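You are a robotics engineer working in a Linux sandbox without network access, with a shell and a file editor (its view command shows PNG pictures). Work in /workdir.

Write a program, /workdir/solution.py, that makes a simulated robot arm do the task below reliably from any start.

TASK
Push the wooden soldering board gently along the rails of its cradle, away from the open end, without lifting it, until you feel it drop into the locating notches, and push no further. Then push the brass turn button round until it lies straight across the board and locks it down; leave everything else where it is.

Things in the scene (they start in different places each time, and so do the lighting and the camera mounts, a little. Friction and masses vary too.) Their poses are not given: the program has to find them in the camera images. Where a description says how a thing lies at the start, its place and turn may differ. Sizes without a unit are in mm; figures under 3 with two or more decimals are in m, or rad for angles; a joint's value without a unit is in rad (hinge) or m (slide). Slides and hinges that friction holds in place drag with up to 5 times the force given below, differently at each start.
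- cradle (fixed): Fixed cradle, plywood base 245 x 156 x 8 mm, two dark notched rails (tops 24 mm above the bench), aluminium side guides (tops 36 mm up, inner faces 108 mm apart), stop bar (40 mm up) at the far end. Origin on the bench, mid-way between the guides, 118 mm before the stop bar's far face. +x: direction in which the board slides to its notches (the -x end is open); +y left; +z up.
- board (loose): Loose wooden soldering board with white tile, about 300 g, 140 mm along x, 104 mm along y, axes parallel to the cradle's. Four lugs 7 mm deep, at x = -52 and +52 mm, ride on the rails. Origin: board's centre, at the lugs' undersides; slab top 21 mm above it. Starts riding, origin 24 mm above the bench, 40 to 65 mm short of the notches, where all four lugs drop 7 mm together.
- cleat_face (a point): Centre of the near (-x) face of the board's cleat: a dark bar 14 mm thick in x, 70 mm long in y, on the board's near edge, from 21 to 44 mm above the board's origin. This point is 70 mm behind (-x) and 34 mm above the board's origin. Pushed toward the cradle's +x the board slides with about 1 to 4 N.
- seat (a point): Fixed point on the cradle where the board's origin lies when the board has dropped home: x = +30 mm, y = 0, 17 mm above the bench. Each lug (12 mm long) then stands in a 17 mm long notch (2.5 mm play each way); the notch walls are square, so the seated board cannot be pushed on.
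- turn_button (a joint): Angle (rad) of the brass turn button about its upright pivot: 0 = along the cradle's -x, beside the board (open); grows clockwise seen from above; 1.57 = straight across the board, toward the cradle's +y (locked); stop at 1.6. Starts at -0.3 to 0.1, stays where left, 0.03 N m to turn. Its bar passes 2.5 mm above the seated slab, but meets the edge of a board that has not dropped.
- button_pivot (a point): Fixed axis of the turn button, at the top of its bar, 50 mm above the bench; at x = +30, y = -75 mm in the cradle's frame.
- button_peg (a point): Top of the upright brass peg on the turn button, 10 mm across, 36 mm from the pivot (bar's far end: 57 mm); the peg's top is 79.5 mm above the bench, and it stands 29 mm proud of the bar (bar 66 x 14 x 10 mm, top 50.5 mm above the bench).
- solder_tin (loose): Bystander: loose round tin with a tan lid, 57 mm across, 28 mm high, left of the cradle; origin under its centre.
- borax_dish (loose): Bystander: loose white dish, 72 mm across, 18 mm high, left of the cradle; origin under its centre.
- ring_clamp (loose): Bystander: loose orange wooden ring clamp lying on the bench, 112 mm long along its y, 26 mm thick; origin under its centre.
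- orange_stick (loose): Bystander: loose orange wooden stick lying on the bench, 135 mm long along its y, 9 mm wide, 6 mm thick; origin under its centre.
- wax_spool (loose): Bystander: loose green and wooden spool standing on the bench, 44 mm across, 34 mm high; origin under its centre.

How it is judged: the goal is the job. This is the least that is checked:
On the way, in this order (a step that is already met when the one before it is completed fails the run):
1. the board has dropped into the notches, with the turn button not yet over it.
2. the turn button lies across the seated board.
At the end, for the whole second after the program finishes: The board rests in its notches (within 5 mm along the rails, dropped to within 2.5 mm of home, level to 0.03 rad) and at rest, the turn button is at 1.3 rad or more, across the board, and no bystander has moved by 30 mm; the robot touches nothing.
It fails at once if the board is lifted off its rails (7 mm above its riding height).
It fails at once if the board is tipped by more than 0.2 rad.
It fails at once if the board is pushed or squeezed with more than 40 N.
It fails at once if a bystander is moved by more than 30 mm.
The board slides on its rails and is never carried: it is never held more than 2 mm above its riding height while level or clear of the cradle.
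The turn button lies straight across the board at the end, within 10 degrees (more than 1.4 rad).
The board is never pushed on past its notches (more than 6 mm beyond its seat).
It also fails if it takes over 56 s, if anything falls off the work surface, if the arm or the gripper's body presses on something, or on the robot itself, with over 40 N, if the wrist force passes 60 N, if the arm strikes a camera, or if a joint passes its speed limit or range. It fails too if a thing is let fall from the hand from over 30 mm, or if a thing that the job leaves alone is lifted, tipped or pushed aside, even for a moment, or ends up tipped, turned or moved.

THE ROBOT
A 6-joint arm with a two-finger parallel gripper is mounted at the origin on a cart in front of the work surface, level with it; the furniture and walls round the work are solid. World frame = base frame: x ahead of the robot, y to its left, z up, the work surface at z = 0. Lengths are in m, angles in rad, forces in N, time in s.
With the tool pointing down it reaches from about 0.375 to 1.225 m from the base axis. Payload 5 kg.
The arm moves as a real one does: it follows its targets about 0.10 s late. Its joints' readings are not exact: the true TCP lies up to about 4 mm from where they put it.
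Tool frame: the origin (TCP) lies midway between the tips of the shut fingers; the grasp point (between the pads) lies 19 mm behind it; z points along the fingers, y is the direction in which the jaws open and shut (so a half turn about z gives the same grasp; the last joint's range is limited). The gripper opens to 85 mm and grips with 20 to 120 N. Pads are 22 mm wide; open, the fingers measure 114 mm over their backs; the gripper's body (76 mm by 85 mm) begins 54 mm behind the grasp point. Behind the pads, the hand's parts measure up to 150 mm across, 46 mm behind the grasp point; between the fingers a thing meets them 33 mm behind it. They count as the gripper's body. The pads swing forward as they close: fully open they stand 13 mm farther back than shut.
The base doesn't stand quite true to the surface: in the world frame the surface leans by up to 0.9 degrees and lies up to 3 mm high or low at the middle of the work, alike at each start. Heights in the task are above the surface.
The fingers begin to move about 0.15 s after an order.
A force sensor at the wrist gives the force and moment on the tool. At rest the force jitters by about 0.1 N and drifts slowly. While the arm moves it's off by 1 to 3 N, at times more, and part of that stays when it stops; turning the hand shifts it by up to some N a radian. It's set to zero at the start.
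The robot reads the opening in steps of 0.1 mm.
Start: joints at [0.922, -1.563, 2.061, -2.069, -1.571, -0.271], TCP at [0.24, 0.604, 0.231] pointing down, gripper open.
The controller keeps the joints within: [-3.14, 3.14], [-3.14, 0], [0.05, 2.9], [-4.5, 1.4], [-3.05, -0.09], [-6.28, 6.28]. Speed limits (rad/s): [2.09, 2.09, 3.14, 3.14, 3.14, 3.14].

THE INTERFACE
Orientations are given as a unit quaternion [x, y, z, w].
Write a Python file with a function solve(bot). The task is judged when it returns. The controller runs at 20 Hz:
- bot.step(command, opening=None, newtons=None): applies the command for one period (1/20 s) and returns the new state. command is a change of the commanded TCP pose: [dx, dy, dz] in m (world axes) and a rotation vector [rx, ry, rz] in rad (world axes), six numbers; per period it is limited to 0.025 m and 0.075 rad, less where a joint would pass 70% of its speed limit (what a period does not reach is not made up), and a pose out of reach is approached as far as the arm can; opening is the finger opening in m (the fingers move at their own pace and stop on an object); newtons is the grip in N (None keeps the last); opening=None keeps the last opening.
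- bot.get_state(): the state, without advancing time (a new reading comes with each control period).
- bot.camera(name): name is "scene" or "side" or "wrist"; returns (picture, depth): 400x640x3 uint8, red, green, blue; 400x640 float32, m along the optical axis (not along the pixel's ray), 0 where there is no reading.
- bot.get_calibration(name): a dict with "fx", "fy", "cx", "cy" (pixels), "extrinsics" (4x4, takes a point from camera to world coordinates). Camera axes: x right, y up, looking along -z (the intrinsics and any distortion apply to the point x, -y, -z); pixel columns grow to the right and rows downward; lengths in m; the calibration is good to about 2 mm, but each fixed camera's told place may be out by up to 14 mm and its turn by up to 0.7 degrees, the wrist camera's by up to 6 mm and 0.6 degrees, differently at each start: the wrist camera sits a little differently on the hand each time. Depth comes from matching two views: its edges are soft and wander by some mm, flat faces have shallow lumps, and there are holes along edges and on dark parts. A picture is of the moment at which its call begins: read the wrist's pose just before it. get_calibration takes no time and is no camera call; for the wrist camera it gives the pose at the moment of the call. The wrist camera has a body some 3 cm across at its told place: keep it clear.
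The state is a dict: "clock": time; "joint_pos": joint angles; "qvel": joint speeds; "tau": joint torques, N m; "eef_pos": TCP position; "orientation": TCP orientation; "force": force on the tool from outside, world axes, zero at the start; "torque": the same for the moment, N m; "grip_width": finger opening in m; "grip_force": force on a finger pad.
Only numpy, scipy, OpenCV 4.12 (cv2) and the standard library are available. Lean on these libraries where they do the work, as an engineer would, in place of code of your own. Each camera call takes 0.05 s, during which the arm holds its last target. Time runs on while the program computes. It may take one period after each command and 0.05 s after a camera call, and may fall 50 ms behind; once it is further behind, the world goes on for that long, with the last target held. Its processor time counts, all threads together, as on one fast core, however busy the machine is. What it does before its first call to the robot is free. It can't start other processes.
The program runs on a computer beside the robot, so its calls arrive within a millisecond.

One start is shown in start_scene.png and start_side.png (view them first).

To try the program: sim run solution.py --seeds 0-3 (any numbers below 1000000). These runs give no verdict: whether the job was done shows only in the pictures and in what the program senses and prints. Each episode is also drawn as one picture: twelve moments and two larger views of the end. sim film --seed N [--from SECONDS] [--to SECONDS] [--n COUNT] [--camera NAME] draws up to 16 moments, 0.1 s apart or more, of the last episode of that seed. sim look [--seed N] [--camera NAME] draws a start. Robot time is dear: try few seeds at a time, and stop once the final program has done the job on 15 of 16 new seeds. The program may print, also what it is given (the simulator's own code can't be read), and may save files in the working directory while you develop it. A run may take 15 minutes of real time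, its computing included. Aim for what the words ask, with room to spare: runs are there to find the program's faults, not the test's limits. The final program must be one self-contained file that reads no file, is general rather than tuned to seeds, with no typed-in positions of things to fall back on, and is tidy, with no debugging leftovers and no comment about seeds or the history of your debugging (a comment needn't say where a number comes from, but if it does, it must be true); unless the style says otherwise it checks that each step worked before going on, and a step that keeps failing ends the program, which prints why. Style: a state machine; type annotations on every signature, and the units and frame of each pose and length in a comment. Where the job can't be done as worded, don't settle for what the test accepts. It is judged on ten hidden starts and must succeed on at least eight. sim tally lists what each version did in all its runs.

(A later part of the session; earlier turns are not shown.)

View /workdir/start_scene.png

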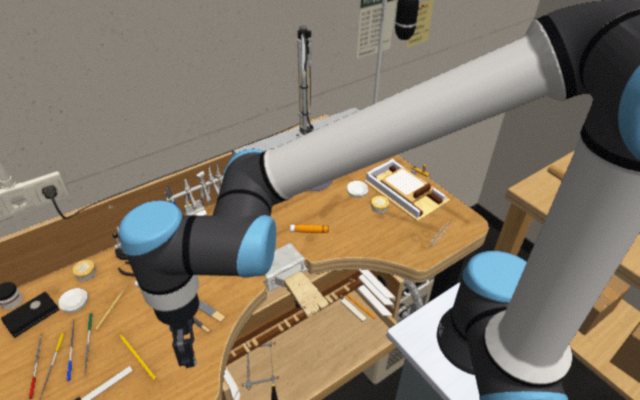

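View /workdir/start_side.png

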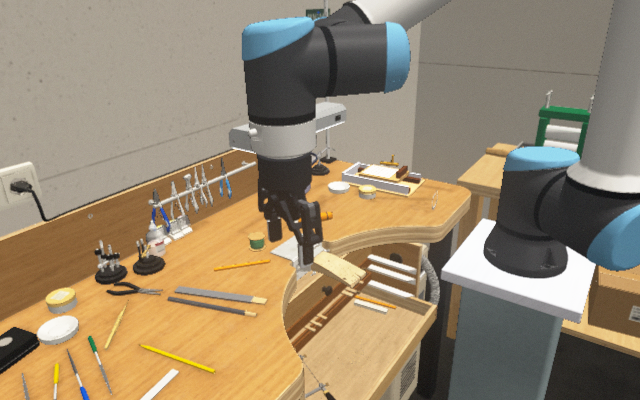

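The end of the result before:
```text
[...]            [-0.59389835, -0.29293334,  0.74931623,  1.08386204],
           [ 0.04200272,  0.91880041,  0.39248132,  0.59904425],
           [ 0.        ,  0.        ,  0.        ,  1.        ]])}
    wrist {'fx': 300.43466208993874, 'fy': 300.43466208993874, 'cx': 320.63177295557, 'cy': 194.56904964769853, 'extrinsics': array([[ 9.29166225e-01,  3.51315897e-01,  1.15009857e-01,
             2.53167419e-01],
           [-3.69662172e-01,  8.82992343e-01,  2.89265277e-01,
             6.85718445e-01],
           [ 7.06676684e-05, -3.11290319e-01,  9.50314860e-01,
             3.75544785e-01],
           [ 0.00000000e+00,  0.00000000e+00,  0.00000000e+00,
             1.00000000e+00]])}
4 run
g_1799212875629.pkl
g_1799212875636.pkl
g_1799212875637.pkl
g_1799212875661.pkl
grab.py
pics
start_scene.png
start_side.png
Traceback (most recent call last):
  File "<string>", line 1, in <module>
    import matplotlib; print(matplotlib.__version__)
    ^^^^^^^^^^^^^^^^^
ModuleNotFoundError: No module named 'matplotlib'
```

```bash
cd /workdir; cat > v.py <<'E'
import pickle,glob,cv2,numpy as np
def cloud(c,dep):
    v,u=np.mgrid[:400,:640]
    P=np.stack([(u-c['cx'])/c['fx']*dep,-(v-c['cy'])/c['fy']*dep,-dep],-1)
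    T=c['extrinsics'];return P@T[:3,:3].T+T[:3,3]
def ortho(c,img,x0,x1,y0,y1,res,z):
    X,Y=np.meshgrid(np.arange(x1,x0,-res),np.arange(y1,y0,-res),indexing='ij')
    T=c['extrinsics'];P=(np.stack([X,Y,X*0+z],-1)-T[:3,3])@T[:3,:3]
    return cv2.remap(img,(c['cx']+c['fx']*P[...,0]/-P[...,2]).astype('f'),(c['cy']-c['fy']*P[...,1]/-P[...,2]).astype('f'),cv2.INTER_CUBIC)
if __name__=='__main__':
  rows=[];o=[]
  for f in sorted(glob.glob('g_*.pkl')):
    d=pickle.load(open(f,'rb'));r=[]
    for n in('scene','side'):
        c,im,dep=d[n]
        r.append(cv2.resize(im[120:260,300:500],None,fx=2.5,fy=2.5,interpolation=cv2.INTER_CUBIC))
        P=cloud(c,dep)
        if n=='scene': print(P[182,404],dep[182,404]); 
    rows.append(np.vstack(r))
    o.append(np.vstack([ortho(d[n][0],d[n][1],0.2,1.1,-0.6,0.4,.002,0.02) for n in('scene','side')]))
  cv2.imwrite('a.png',np.hstack(rows)[...,::-1]);cv2.imwrite('b.png',np.hstack(o)[...,::-1])
  print({k:v for k,v in d['wrist'][0].items()})
  cv2.imwrite('c.png',d['wrist'][1][...,::-1])
E
python3 v.py; ls pics
```

View /workdir/a.png

View /workdir/b.png

View /workdir/c.png

```text
[ 0.45718587 -0.21194878  0.03611485] 1.5370896
[ 0.51186878 -0.20538043  0.02198848] 1.5604552
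[ 0.44092578 -0.2327069   0.02688896] 1.5397542
[ 0.48635773 -0.20297357  0.05598458] 1.5383848
{'fx': 300.43466208993874, 'fy': 300.43466208993874, 'cx': 320.63177295557, 'cy': 194.56904964769853, 'extrinsics': array([[ 9.29166225e-01,  3.51315897e-01,  1.15009857e-01,
         2.53167419e-01],
       [-3.69662172e-01,  8.82992343e-01,  2.89265277e-01,
         6.85718445e-01],
       [ 7.06676684e-05, -3.11290319e-01,  9.50314860e-01,
         3.75544785e-01],
       [ 0.00000000e+00,  0.00000000e+00,  0.00000000e+00,
         1.00000000e+00]])}
```

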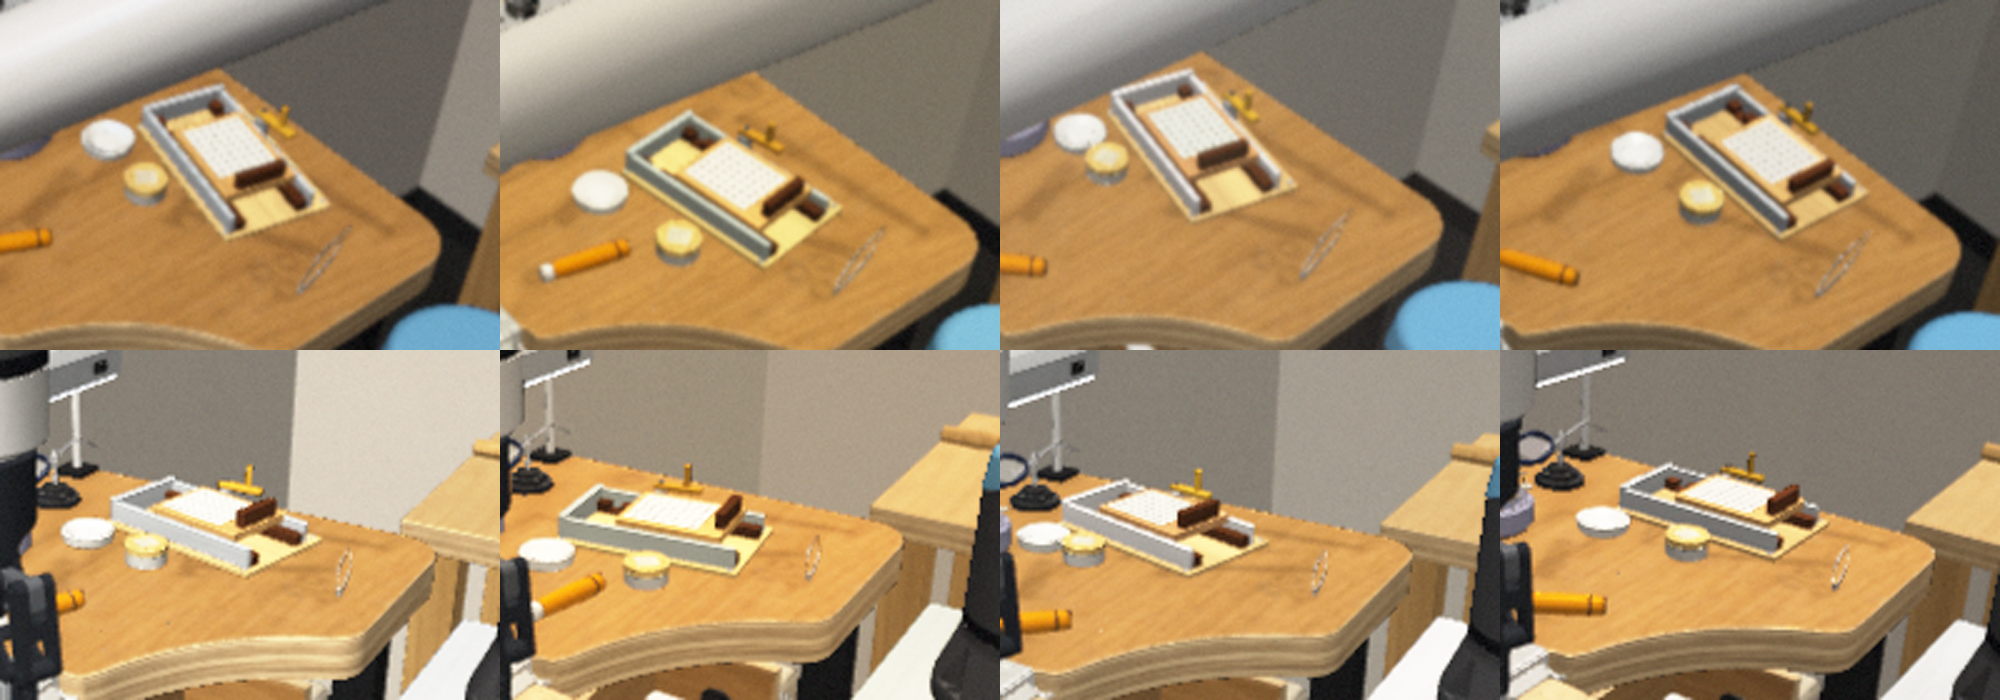

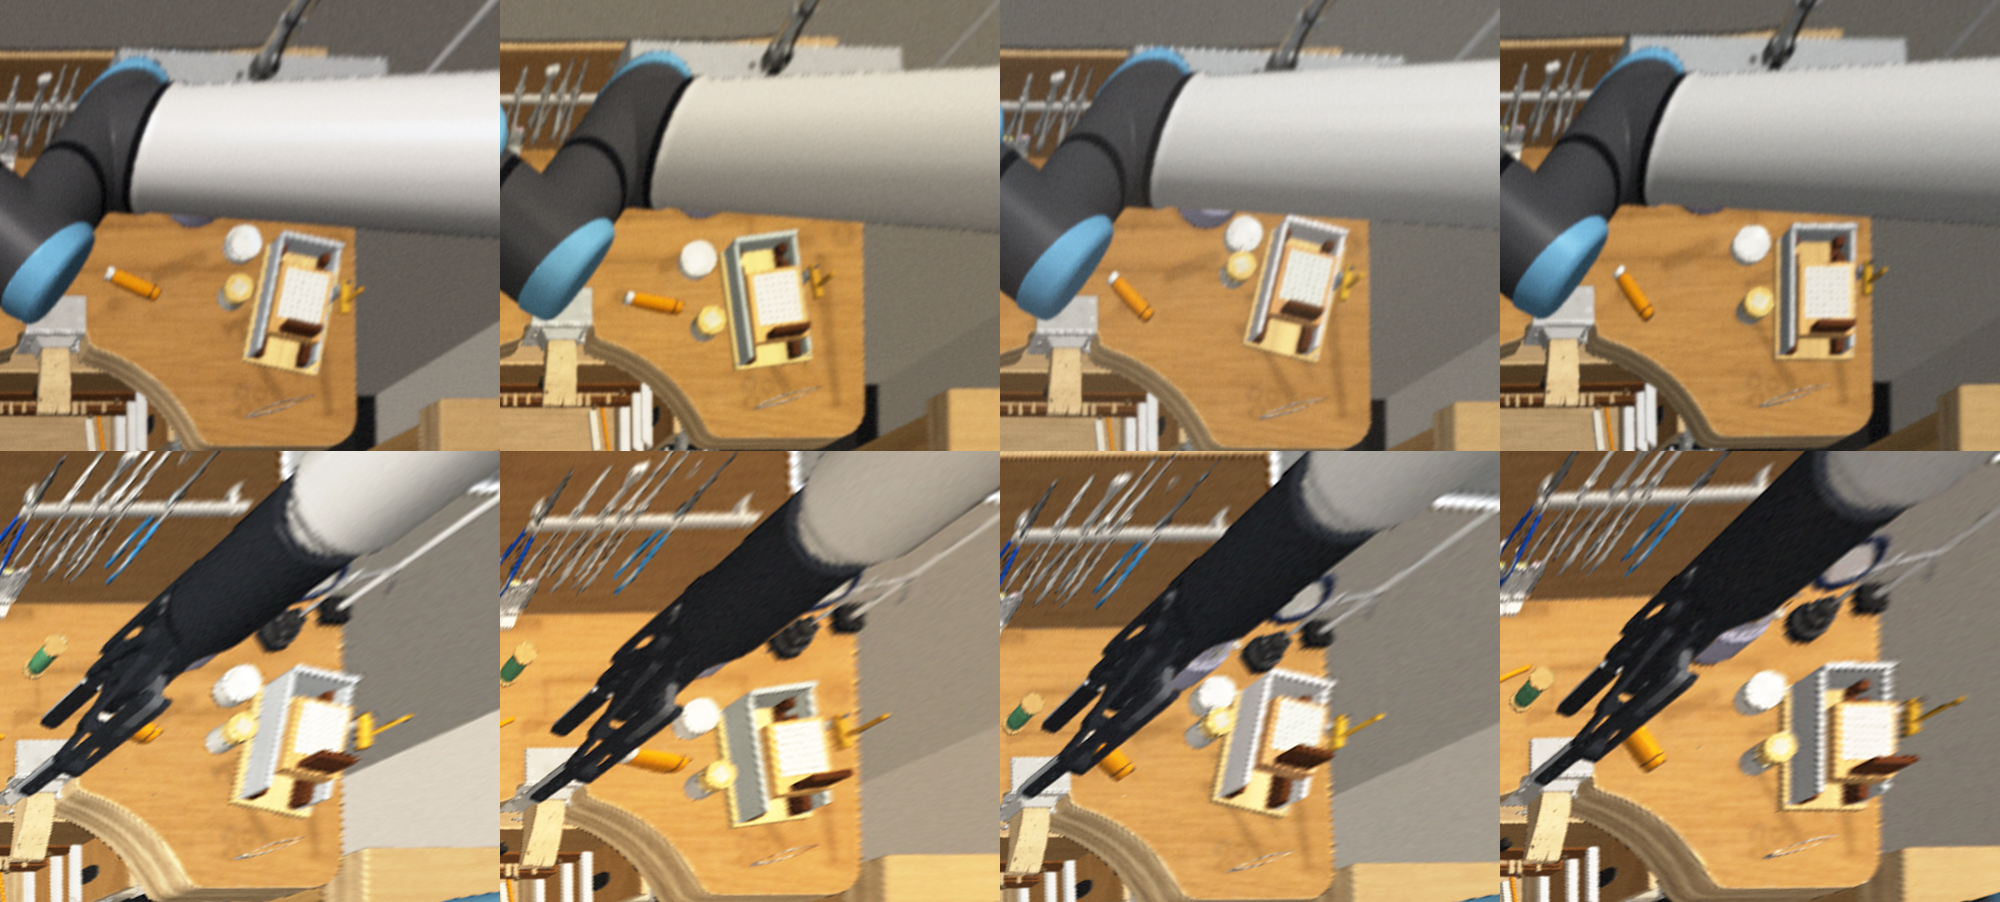

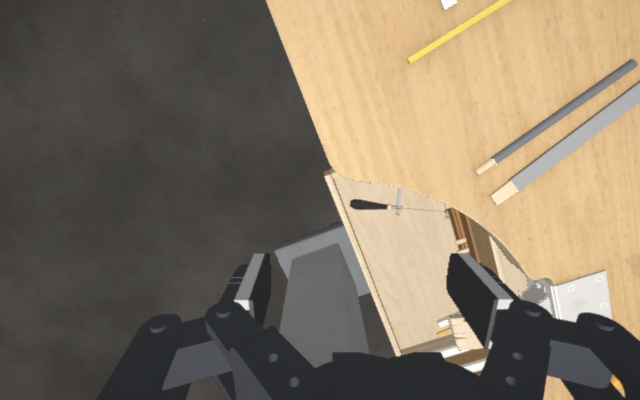

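```bash
cd /workdir; cat > v2.py <<'E'
from v import *
o=[]
for f in sorted(glob.glob('g_*.pkl'))[:2]:
    d=pickle.load(open(f,'rb'))
    H=np.full((600,700),-1.,'f')
    for n in('scene','side'):
        c,im,dep=d[n];P=cloud(c,dep)[dep>0]
        P=P[(P[:,2]<.9)&(P[:,2]>-.05)]
        i=((1.2-P[:,0])/.002).astype(int);j=((0.8-P[:,1])/.002).astype(int)
        k=(i>=0)&(i<600)&(j>=0)&(j<700)
        np.maximum.at(H,(i[k],j[k]),P[k,2])
    H=cv2.dilate(H,np.ones((3,3)))
    I=cv2.applyColorMap((np.clip(H/.6,0,1)*255).astype('u1'),cv2.COLORMAP_TURBO);I[H<-.5]=255
    for x in np.arange(0,1.2,.1): cv2.putText(I,'%.1f'%x,(0,int((1.2-x)/.002)),0,.4,(0,0,0))
    for y in np.arange(-.5,.8,.1): cv2.putText(I,'|%.1f'%y,(int((.8-y)/.002),595),0,.4,(0,0,0))
    o.append(I)
    c,im,dep=d['side'];P=cloud(c,dep);print([P[v,u].round(3) for u,v in[(340,115),(240,135),(300,125),(326,130),(434,197)]])
    c,im,dep=d['scene'];P=cloud(c,dep);print([P[v,u].round(3) for u,v in[(305,35),(305,125),(405,25),(350,112),(437,235)]])
cv2.imwrite('a.png',np.hstack(o))
E
python3 v2.py
```

View /workdir/a.png

```text
[array([ 0.62 , -0.09 ,  0.273]), array([-0.15 ,  1.083,  0.601]), array([0.207, 0.631, 0.454]), array([ 0.61 , -0.001,  0.248]), array([ 0.374, -0.28 , -0.011])]
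[array([ 0.831, -0.092,  0.419]), array([0.206, 0.34 , 0.616]), array([ 0.831, -0.517,  0.345]), array([0.15 , 0.297, 0.654]), array([ 0.262, -0.173, -0.017])]
[array([ 0.823, -0.533,  0.142]), array([-0.157,  1.083,  0.604]), array([0.195, 0.603, 0.445]), array([ 0.823, -0.427,  0.103]), array([ 0.297, -0.26 ,  0.003])]
[array([0.756, 0.009, 0.484]), array([0.64 , 0.092, 0.289]), array([ 0.686, -0.298,  0.461]), array([0.196, 0.304, 0.641]), array([ 0.298, -0.144, -0.005])]
```

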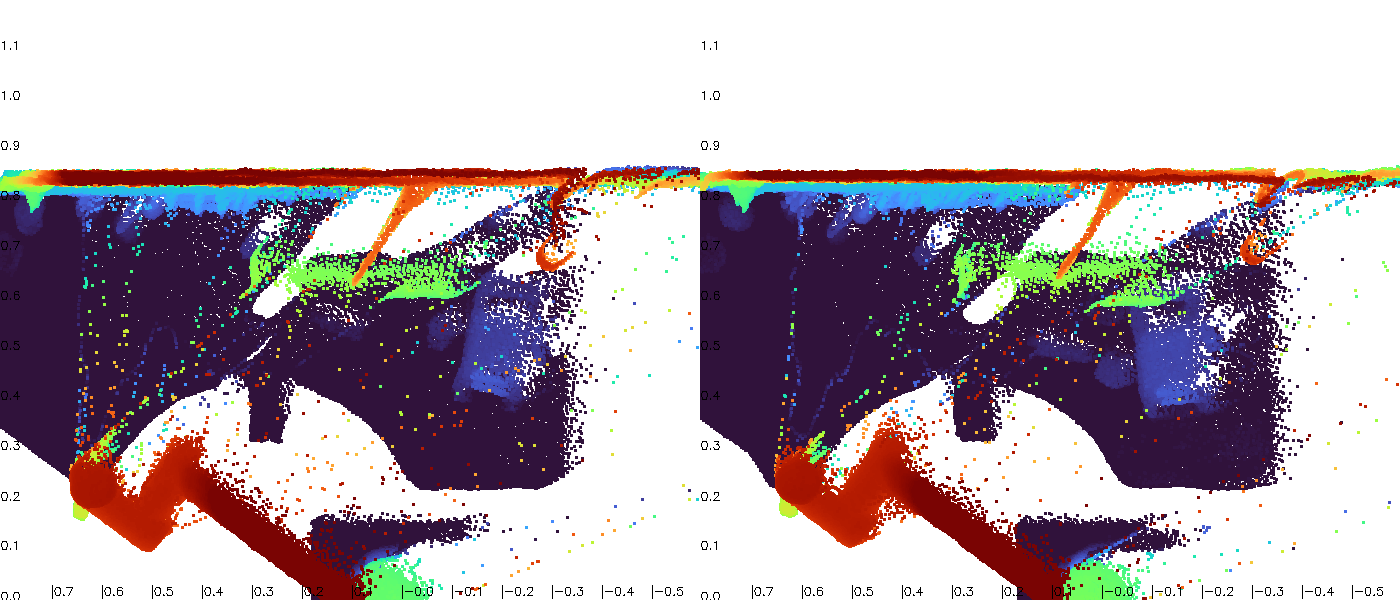

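```bash
cd /workdir; mkdir -p old; mv g_*.pkl old; cat > grab2.py <<'E'
import numpy as np, pickle, time
from scipy.spatial.transform import Rotation as R
def down(yaw): return R.from_euler('z',yaw)*R.from_euler('x',np.pi)
def solve(bot):
    d={}
    def snap(k,n):
        d[k]=(bot.get_calibration(n),)+tuple(bot.camera(n))+(bot.get_state(),)
    def move(p,yaw,T,op=None):
        s=bot.get_state();p0=s['eef_pos'];r0=R.from_quat(s['orientation']);rv=(down(yaw)*r0.inv()).as_rotvec()
        n=int(T*20);a0=0
        for i in range(1,n+1):
            a=.5-.5*np.cos(np.pi*i/n);bot.step(np.r_[(np.array(p)-p0),rv]*(a-a0),op);a0=a
        for i in range(8): s=bot.step(np.zeros(6))
        print(s['clock'],s['eef_pos']-p,s['joint_pos'].round(2),s['force'])
    snap('scene','scene');snap('side','side');snap('w0','wrist')
    for i in range(25): s=bot.step(np.zeros(6),0.,40)
    print(s['grip_width'])
    snap('side1','side');snap('w1','wrist')
    move([.40,.2,.23],0,2.5,.085)
    move([.48,-.17,.15],-np.pi/2,2.5)
    snap('w2','wrist');snap('side2','side')
    move([.48,-.17,.11],-np.pi/2,1,0.)
    snap('w3','wrist')
    move([.46,-.19,.11],0,2,0.)
    snap('w4','wrist');snap('side4','side')
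    pickle.dump(d,open('h_%d.pkl'%int(d['scene'][0]['extrinsics'][0,3]*-1e5),'wb'))
E
sim run grab2.py --seeds 0-1; cat > v3.py <<'E'
from v import *
f=sorted(glob.glob('h_*.pkl'));print(f)
d=pickle.load(open(f[0],'rb'))
r=[]
for k in('w1','w2','w3','w4'):
    c,im,dep,s=d[k];P=cloud(c,dep)
    I=cv2.applyColorMap((np.clip((P[...,2]+.01)/.14,0,1)*255).astype('u1'),cv2.COLORMAP_TURBO);I[dep==0]=255
    r.append(np.hstack([im[...,::-1],I]))
cv2.imwrite('a.png',np.vstack(r))
cv2.imwrite('b.png',np.hstack([cv2.resize(d['side1'][1][150:300,230:380,::-1],None,fx=5,fy=5,interpolation=cv2.INTER_CUBIC),cv2.resize(d['side2'][1][50:200,300:450,::-1],None,fx=5,fy=5,interpolation=cv2.INTER_CUBIC)]))
E
python3 v3.py
```

View /workdir/a.png

View /workdir/b.png

```text
seed 0: ran (12.65 s)
  peaks (forces smoothed over 0.04 s; joint_speed as a share of its limit): {'wrist_N': 0.52, 'joint_speed': 0.4}
  printed:
    0.0
    4.4 [3.10394294e-05 3.61803376e-07 1.32302694e-05] [ 0.06 -1.96  2.37 -1.98 -1.57  0.06] [ 0.60157422 -0.22086156 -0.10074004]
    7.3 [-2.49039580e-05  1.24365516e-05 -2.40064147e-05] [-0.69 -1.73  2.38 -2.22 -1.57  0.88] [-0.33612885 -1.63774835 -0.12095696]
    8.8 [-6.71987031e-07  1.38357027e-05 -2.98289436e-05] [-0.69 -1.66  2.42 -2.33 -1.57  0.88] [-0.10595206 -1.89074363  0.14988647]
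    11.25 [1.59631231e-05 4.30726570e-06 8.57869214e-06] [-0.75 -1.69  2.44 -2.32 -1.57 -0.75] [ 0.71136081 -0.50233693 -0.26762288]
seed 1: ran (12.65 s)
  peaks (forces smoothed over 0.04 s; joint_speed as a share of its limit): {'wrist_N': 0.52, 'joint_speed': 0.4}
  printed:
    0.0
    4.4 [-1.47753249e-05  1.89095221e-06 -1.81222238e-05] [ 0.06 -1.96  2.37 -1.98 -1.57  0.06] [-0.76289649  0.4573577  -0.28277675]
    7.3 [ 1.96059834e-05 -4.23670569e-06  2.51604476e-05] [-0.69 -1.73  2.38 -2.22 -1.57  0.88] [-0.56861303  1.08583353  0.06861984]
    8.8 [-1.81414026e-05  9.75527238e-06  2.96016378e-06] [-0.69 -1.66  2.42 -2.33 -1.57  0.88] [-1.13650915  1.1210725   0.11877999]
    11.25 [ 3.43357995e-05 -5.14748715e-06  2.01773029e-05] [-0.75 -1.69  2.44 -2.32 -1.57 -0.75] [-0.19727432  0.41731467 -0.07855137]
seed 0 drawn, picture: /workdir/pics/film_6_0.png
seed 1 drawn, picture: /workdir/pics/film_6_1.png
2 run
['h_28670.pkl', 'h_30629.pkl']
```

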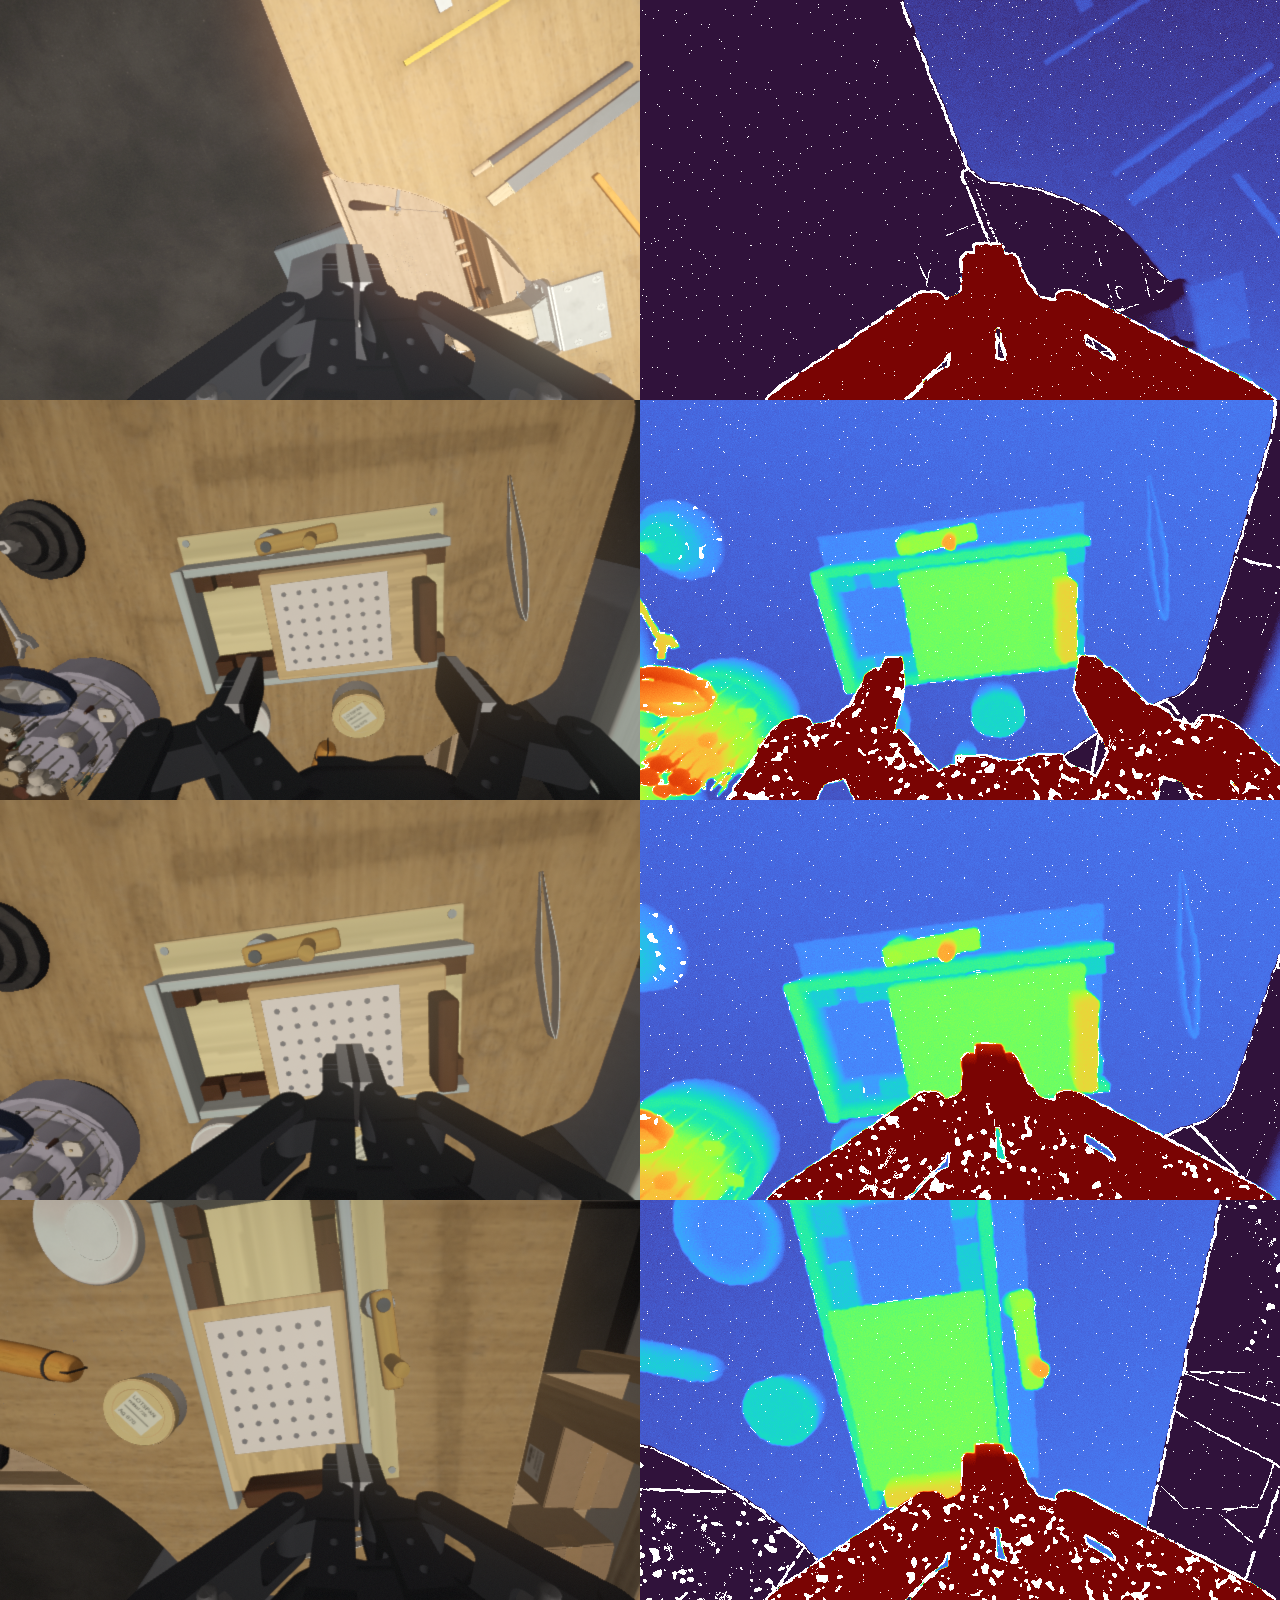

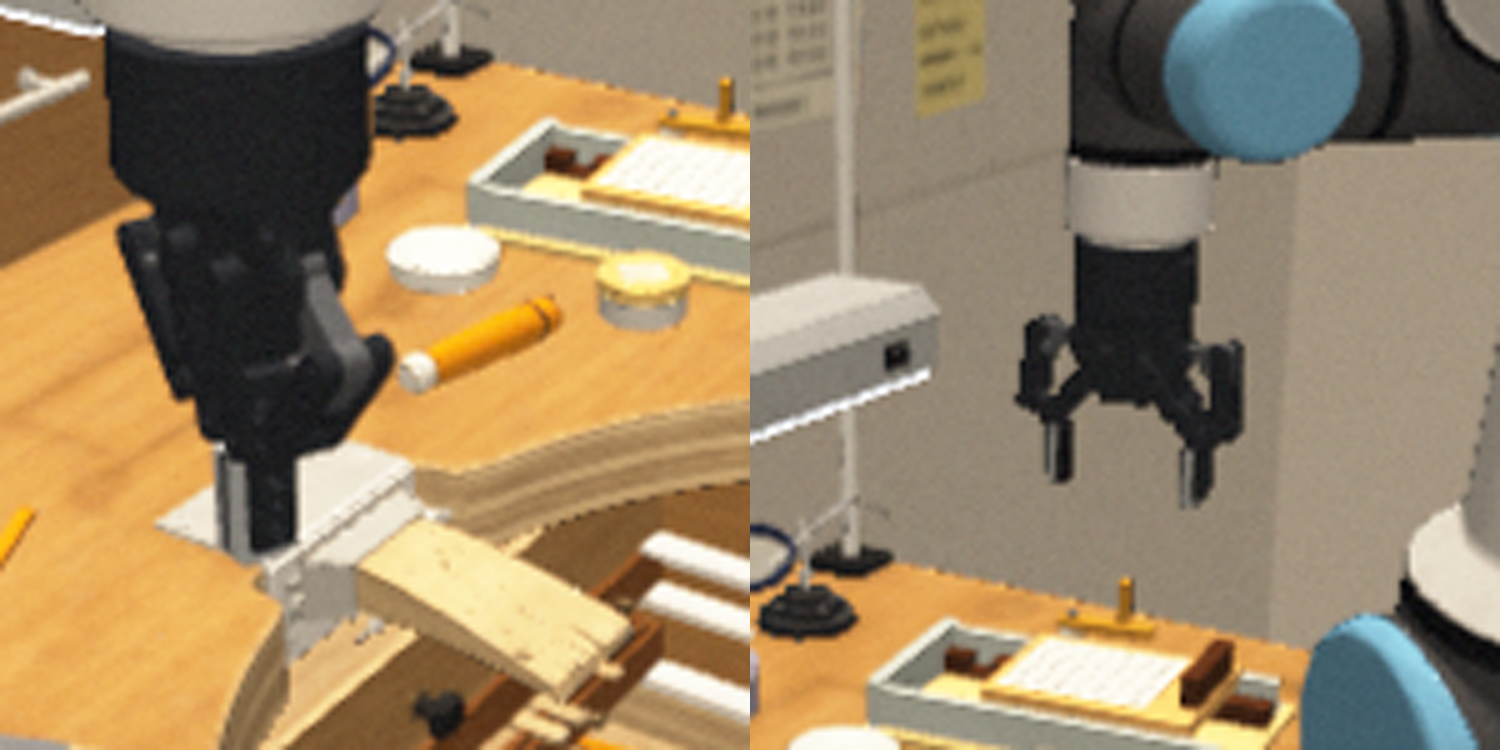

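```bash
cd /workdir; cat > v4.py <<'E'
from v import *
from scipy.spatial.transform import Rotation as R
np.set_printoptions(precision=1,suppress=True,linewidth=200)
o=[];o2=[]
for f in sorted(glob.glob('h_*.pkl')):
    d=pickle.load(open(f,'rb'))
    for k in('w1','w3'):
        c,im,dep,s=d[k];P=cloud(c,dep);Rm=R.from_quat(s['orientation']).as_matrix()
        T=(P-s['eef_pos'])@Rm*1000
        m=(dep>0)&(T[...,2]<15)&(T[...,2]>-70)&(abs(T[...,1])<50)&(abs(T[...,0])<40)
        Q=T[m];I=np.full((680,800,3),255,'u1')
        col=cv2.applyColorMap((np.clip((Q[:,0]+5)/30,0,1)*255).astype('u1')[:,None],cv2.COLORMAP_TURBO)[:,0]
        for q,cc in zip(Q,col): cv2.circle(I,(int(q[1]*8+400),int((q[2]+70)*8)),2,cc.tolist(),-1)
        for y in range(-50,50,10): cv2.line(I,(y*8+400,0),(y*8+400,680),(0,0,0) if y==0 else (190,)*3)
        for z in range(-70,15,10): cv2.line(I,(0,(z+70)*8),(800,(z+70)*8),(0,0,0) if z==0 else (190,)*3)
        o.append(I)
        for z in range(-40,6,4):
            q=Q[(Q[:,2]>z)&(Q[:,2]<z+4)]
            if len(q)>5: print(f,k,z,np.percentile(q[:,1],[1,99]),np.percentile(q[:,0],[10,50,90]))
    for k in('w2','w4'):
        c,im,dep,s=d[k];P=cloud(c,dep)
        m=(dep>0)&(abs(P[...,2])<.012)&(abs(P[...,0]-.48)<.2)&(abs(P[...,1]+.17)<.2)
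        Q=P[m]
        for t in(.01,.004,.002,.0015):
            A=np.c_[Q[:,:2]-[.48,-.17],np.ones(len(Q))]
            if t==.01: w=np.linalg.lstsq(A,Q[:,2])[0]
            kk=abs(A@w-Q[:,2])<t; w=np.linalg.lstsq(A[kk],Q[kk,2])[0]
        print(w*1000,np.std((A@w-Q[:,2])[kk])*1000)
        P[...,2]-=(P[...,:2]-[.48,-.17])@w[:2]+w[2]
        m=(dep>0)&(P[...,2]<.095);Q=P[m];C=im[m];od=np.argsort(Q[:,2]);Q=Q[od];C=C[od]
        I=np.full((680,500,3),255,'u1');J=I.copy()
        col=cv2.applyColorMap((np.clip((Q[:,2])/.085,0,1)*255).astype('u1')[:,None],cv2.COLORMAP_TURBO)[:,0]
        for q,cc,c2 in zip(Q,col,C):
            pt=(int((-.04-q[1])*2000),int((.66-q[0])*2000))
            cv2.circle(I,pt,1,cc.tolist(),-1);cv2.circle(J,pt,1,c2[::-1].tolist(),-1)
        o2.append(np.vstack([I,J]))
        h,e=np.histogram(Q[(abs(Q[:,0]-.48)<.13)&(abs(Q[:,1]+.17)<.1),2]*1000,np.arange(-2.5,90));print({int(a+.5):int(b) for a,b in zip(e,h) if b>60})
cv2.imwrite('a.png',np.vstack([np.hstack(o[:2]),np.hstack(o[2:])]));cv2.imwrite('b.png',np.hstack(o2))
E
python3 v4.py
```

View /workdir/a.png

View /workdir/b.png

```text
h_28670.pkl w1 -40 [-28.6  45.1] [-5.5  9.3 10.2]
h_28670.pkl w1 -36 [-36.5  45.8] [ 0.9  9.2 10.1]
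h_28670.pkl w1 -32 [-30.   35.2] [ 4.8  7.  10. ]
h_28670.pkl w1 -28 [-16.7  35.4] [4.8 6.5 9.8]
h_28670.pkl w1 -24 [-23.   21.2] [4.6 8.2 9.7]
h_28670.pkl w1 -20 [-21.4  17.6] [5.2 7.7 9.7]
h_28670.pkl w1 -16 [-17.   13.6] [5.1 7.7 9.7]
h_28670.pkl w1 -12 [-15.9  21.1] [4.3 9.  9.7]
h_28670.pkl w1 -8 [-17.   47.4] [-16.1   4.1   8.5]
h_28670.pkl w1 -4 [-17.    8.1] [-9.5  5.5  6.6]
h_28670.pkl w1 0 [-21.7  17.5] [-13.3   3.2   4.8]
h_28670.pkl w1 4 [-21.2   9.9] [-20.1  -2.8   2.5]
h_28670.pkl w3 -40 [-31.9  28.2] [ 0.7  9.2 10.1]
h_28670.pkl w3 -36 [-25.1  42.2] [ 0.7  9.2 10.1]
h_28670.pkl w3 -32 [-22.5  40.4] [ 4.7  6.8 10. ]
h_28670.pkl w3 -28 [-24.8  39.9] [4.8 6.1 9.9]
h_28670.pkl w3 -24 [-20.1  45.4] [5.2 8.1 9.7]
h_28670.pkl w3 -20 [-16.6  27.2] [5.1 7.1 9.9]
h_28670.pkl w3 -16 [-17.  13.] [5.  7.1 9.8]
h_28670.pkl w3 -12 [-17.   21.4] [4.2 9.1 9.8]
h_28670.pkl w3 -8 [-17.   12.3] [1.2 7.1 9.2]
h_28670.pkl w3 -4 [-9.5 24.2] [-6.8  3.1  6.5]
h_28670.pkl w3 0 [-16.9  26.6] [-12.2   2.1   5.4]
h_28670.pkl w3 4 [-17.5  13.7] [-11.7  -8.6  -1.1]
[ -6.5 -10.5   7.1] 0.6501931267645312
{-2: 353, -1: 3500, 0: 7988, 1: 3526, 2: 419, 3: 122, 4: 103, 5: 119, 6: 308, 7: 1957, 8: 4488, 9: 2182, 10: 325, 11: 175, 12: 184, 13: 244, 14: 203, 15: 144, 16: 115, 17: 129, 18: 131, 19: 145, 20: 153, 21: 154, 22: 161, 23: 383, 24: 730, 25: 398, 26: 212, 27: 227, 28: 251, 29: 186, 30: 197, 31: 216, 32: 224, 33: 263, 34: 357, 35: 788, 36: 1180, 37: 617, 38: 186, 39: 209, 40: 299, 41: 190, 42: 146, 43: 266, 44: 1683, 45: 6933, 46: 6173, 47: 1003, 48: 92, 49: 187, 50: 425, 51: 366, 52: 118, 53: 89, 65: 64, 66: 95, 67: 186, 68: 570, 69: 419}
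[-13.  -11.6   6.9] 0.6251674686270875
{-2: 234, -1: 3024, 0: 7114, 1: 2912, 2: 310, 3: 83, 4: 66, 5: 80, 6: 361, 7: 3347, 8: 7445, 9: 3611, 10: 504, 11: 241, 12: 437, 13: 688, 14: 435, 15: 207, 16: 162, 17: 172, 18: 141, 19: 181, 20: 199, 21: 215, 22: 329, 23: 938, 24: 1623, 25: 744, 26: 245, 27: 226, 28: 180, 29: 206, 30: 237, 31: 253, 32: 274, 33: 295, 34: 396, 35: 1317, 36: 2416, 37: 1018, 38: 209, 39: 120, 40: 128, 41: 143, 42: 137, 43: 231, 44: 2289, 45: 10532, 46: 9669, 47: 1605, 48: 169, 49: 275, 50: 613, 51: 529, 52: 166, 53: 142, 54: 138, 55: 61, 57: 72, 58: 65, 59: 69, 60: 63, 62: 73, 63: 73, 64: 85, 65: 85, 66: 106, 67: 139, 68: 247, 69: 212, 79: 78, 80: 77}
h_30629.pkl w1 -40 [-28.1  43. ] [3.  8.6 9.1]
h_30629.pkl w1 -36 [-16.3  20. ] [4.2 8.3 9.1]
h_30629.pkl w1 -32 [-22.9  26.9] [4.1 7.4 9. ]
h_30629.pkl w1 -28 [-25.   16.3] [4.  7.4 9.1]
h_30629.pkl w1 -24 [-21.1  16.3] [4.3 6.9 8.9]
h_30629.pkl w1 -20 [-11.   19.2] [4.1 6.7 8.9]
h_30629.pkl w1 -16 [-10.5  19.3] [4.2 6.5 8.9]
h_30629.pkl w1 -12 [-10.   22.8] [3.4 8.3 8.7]
h_30629.pkl w1 -8 [-2.9 37.8] [-10.9   5.3   7.3]
h_30629.pkl w1 -4 [-4.4 24. ] [-2.3  4.1  5.3]
h_30629.pkl w1 0 [-10.   30.8] [-17.3  -0.6   3.7]
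h_30629.pkl w3 -40 [-45.6  45.2] [2.5 8.5 9.1]
h_30629.pkl w3 -36 [-34.2  37. ] [4.4 8.1 9. ]
h_30629.pkl w3 -32 [-11.3  37.5] [4.  6.2 9. ]
h_30629.pkl w3 -28 [-16.7  34.2] [4.2 7.5 9. ]
h_30629.pkl w3 -24 [-12.2  37.2] [3.1 6.  8.9]
h_30629.pkl w3 -20 [-11.   19.8] [4.2 7.4 8.8]
h_30629.pkl w3 -16 [-12.5  21.1] [4.  7.8 8.9]
h_30629.pkl w3 -12 [-10.4  44.1] [1.9 8.2 8.9]
h_30629.pkl w3 -8 [-10.2  22.1] [-3.1  3.4  7.1]
h_30629.pkl w3 -4 [-10.6  24.3] [-3.7  4.6  5.8]
h_30629.pkl w3 0 [-8.7 24.1] [-3.2 -2.7  3. ]
h_30629.pkl w3 4 [-9.3 26.3] [-19.4  -4.6   0.7]
[ -0.4 -11.2   7.6] 0.6455317847835638
{-2: 258, -1: 3614, 0: 8629, 1: 3743, 2: 375, 3: 140, 4: 108, 5: 132, 6: 247, 7: 1407, 8: 2870, 9: 1313, 10: 248, 11: 114, 12: 125, 13: 120, 14: 114, 15: 106, 16: 97, 17: 114, 18: 94, 19: 81, 20: 83, 21: 98, 22: 128, 23: 372, 24: 699, 25: 430, 26: 433, 27: 682, 28: 376, 29: 165, 30: 138, 31: 148, 32: 180, 33: 208, 34: 263, 35: 788, 36: 1374, 37: 658, 38: 152, 39: 119, 40: 84, 41: 108, 42: 125, 43: 238, 44: 1889, 45: 7764, 46: 7451, 47: 1312, 48: 100, 49: 135, 50: 376, 51: 351, 52: 144, 66: 93, 67: 162, 68: 544, 69: 490, 70: 70}
[-12.4  -5.7   7.4] 0.6189064044191076
{-2: 216, -1: 4054, 0: 10531, 1: 4429, 2: 432, 3: 146, 4: 118, 5: 129, 6: 173, 7: 797, 8: 1910, 9: 825, 10: 178, 11: 116, 12: 111, 13: 87, 14: 85, 15: 74, 16: 69, 17: 72, 18: 65, 19: 79, 20: 93, 21: 91, 22: 149, 23: 414, 24: 685, 25: 538, 26: 1197, 27: 2105, 28: 965, 29: 194, 30: 123, 31: 127, 32: 144, 33: 162, 34: 287, 35: 1146, 36: 2452, 37: 1169, 38: 235, 39: 164, 40: 175, 41: 180, 42: 173, 43: 323, 44: 3052, 45: 13118, 46: 12927, 47: 2697, 48: 277, 49: 260, 50: 438, 51: 338, 52: 103, 53: 70, 54: 67, 55: 67, 56: 65, 57: 72, 58: 68, 59: 71, 60: 71, 61: 75, 62: 70, 63: 89, 64: 83, 65: 102, 66: 128, 67: 259, 68: 792, 69: 748, 70: 100, 79: 73, 80: 73}
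```

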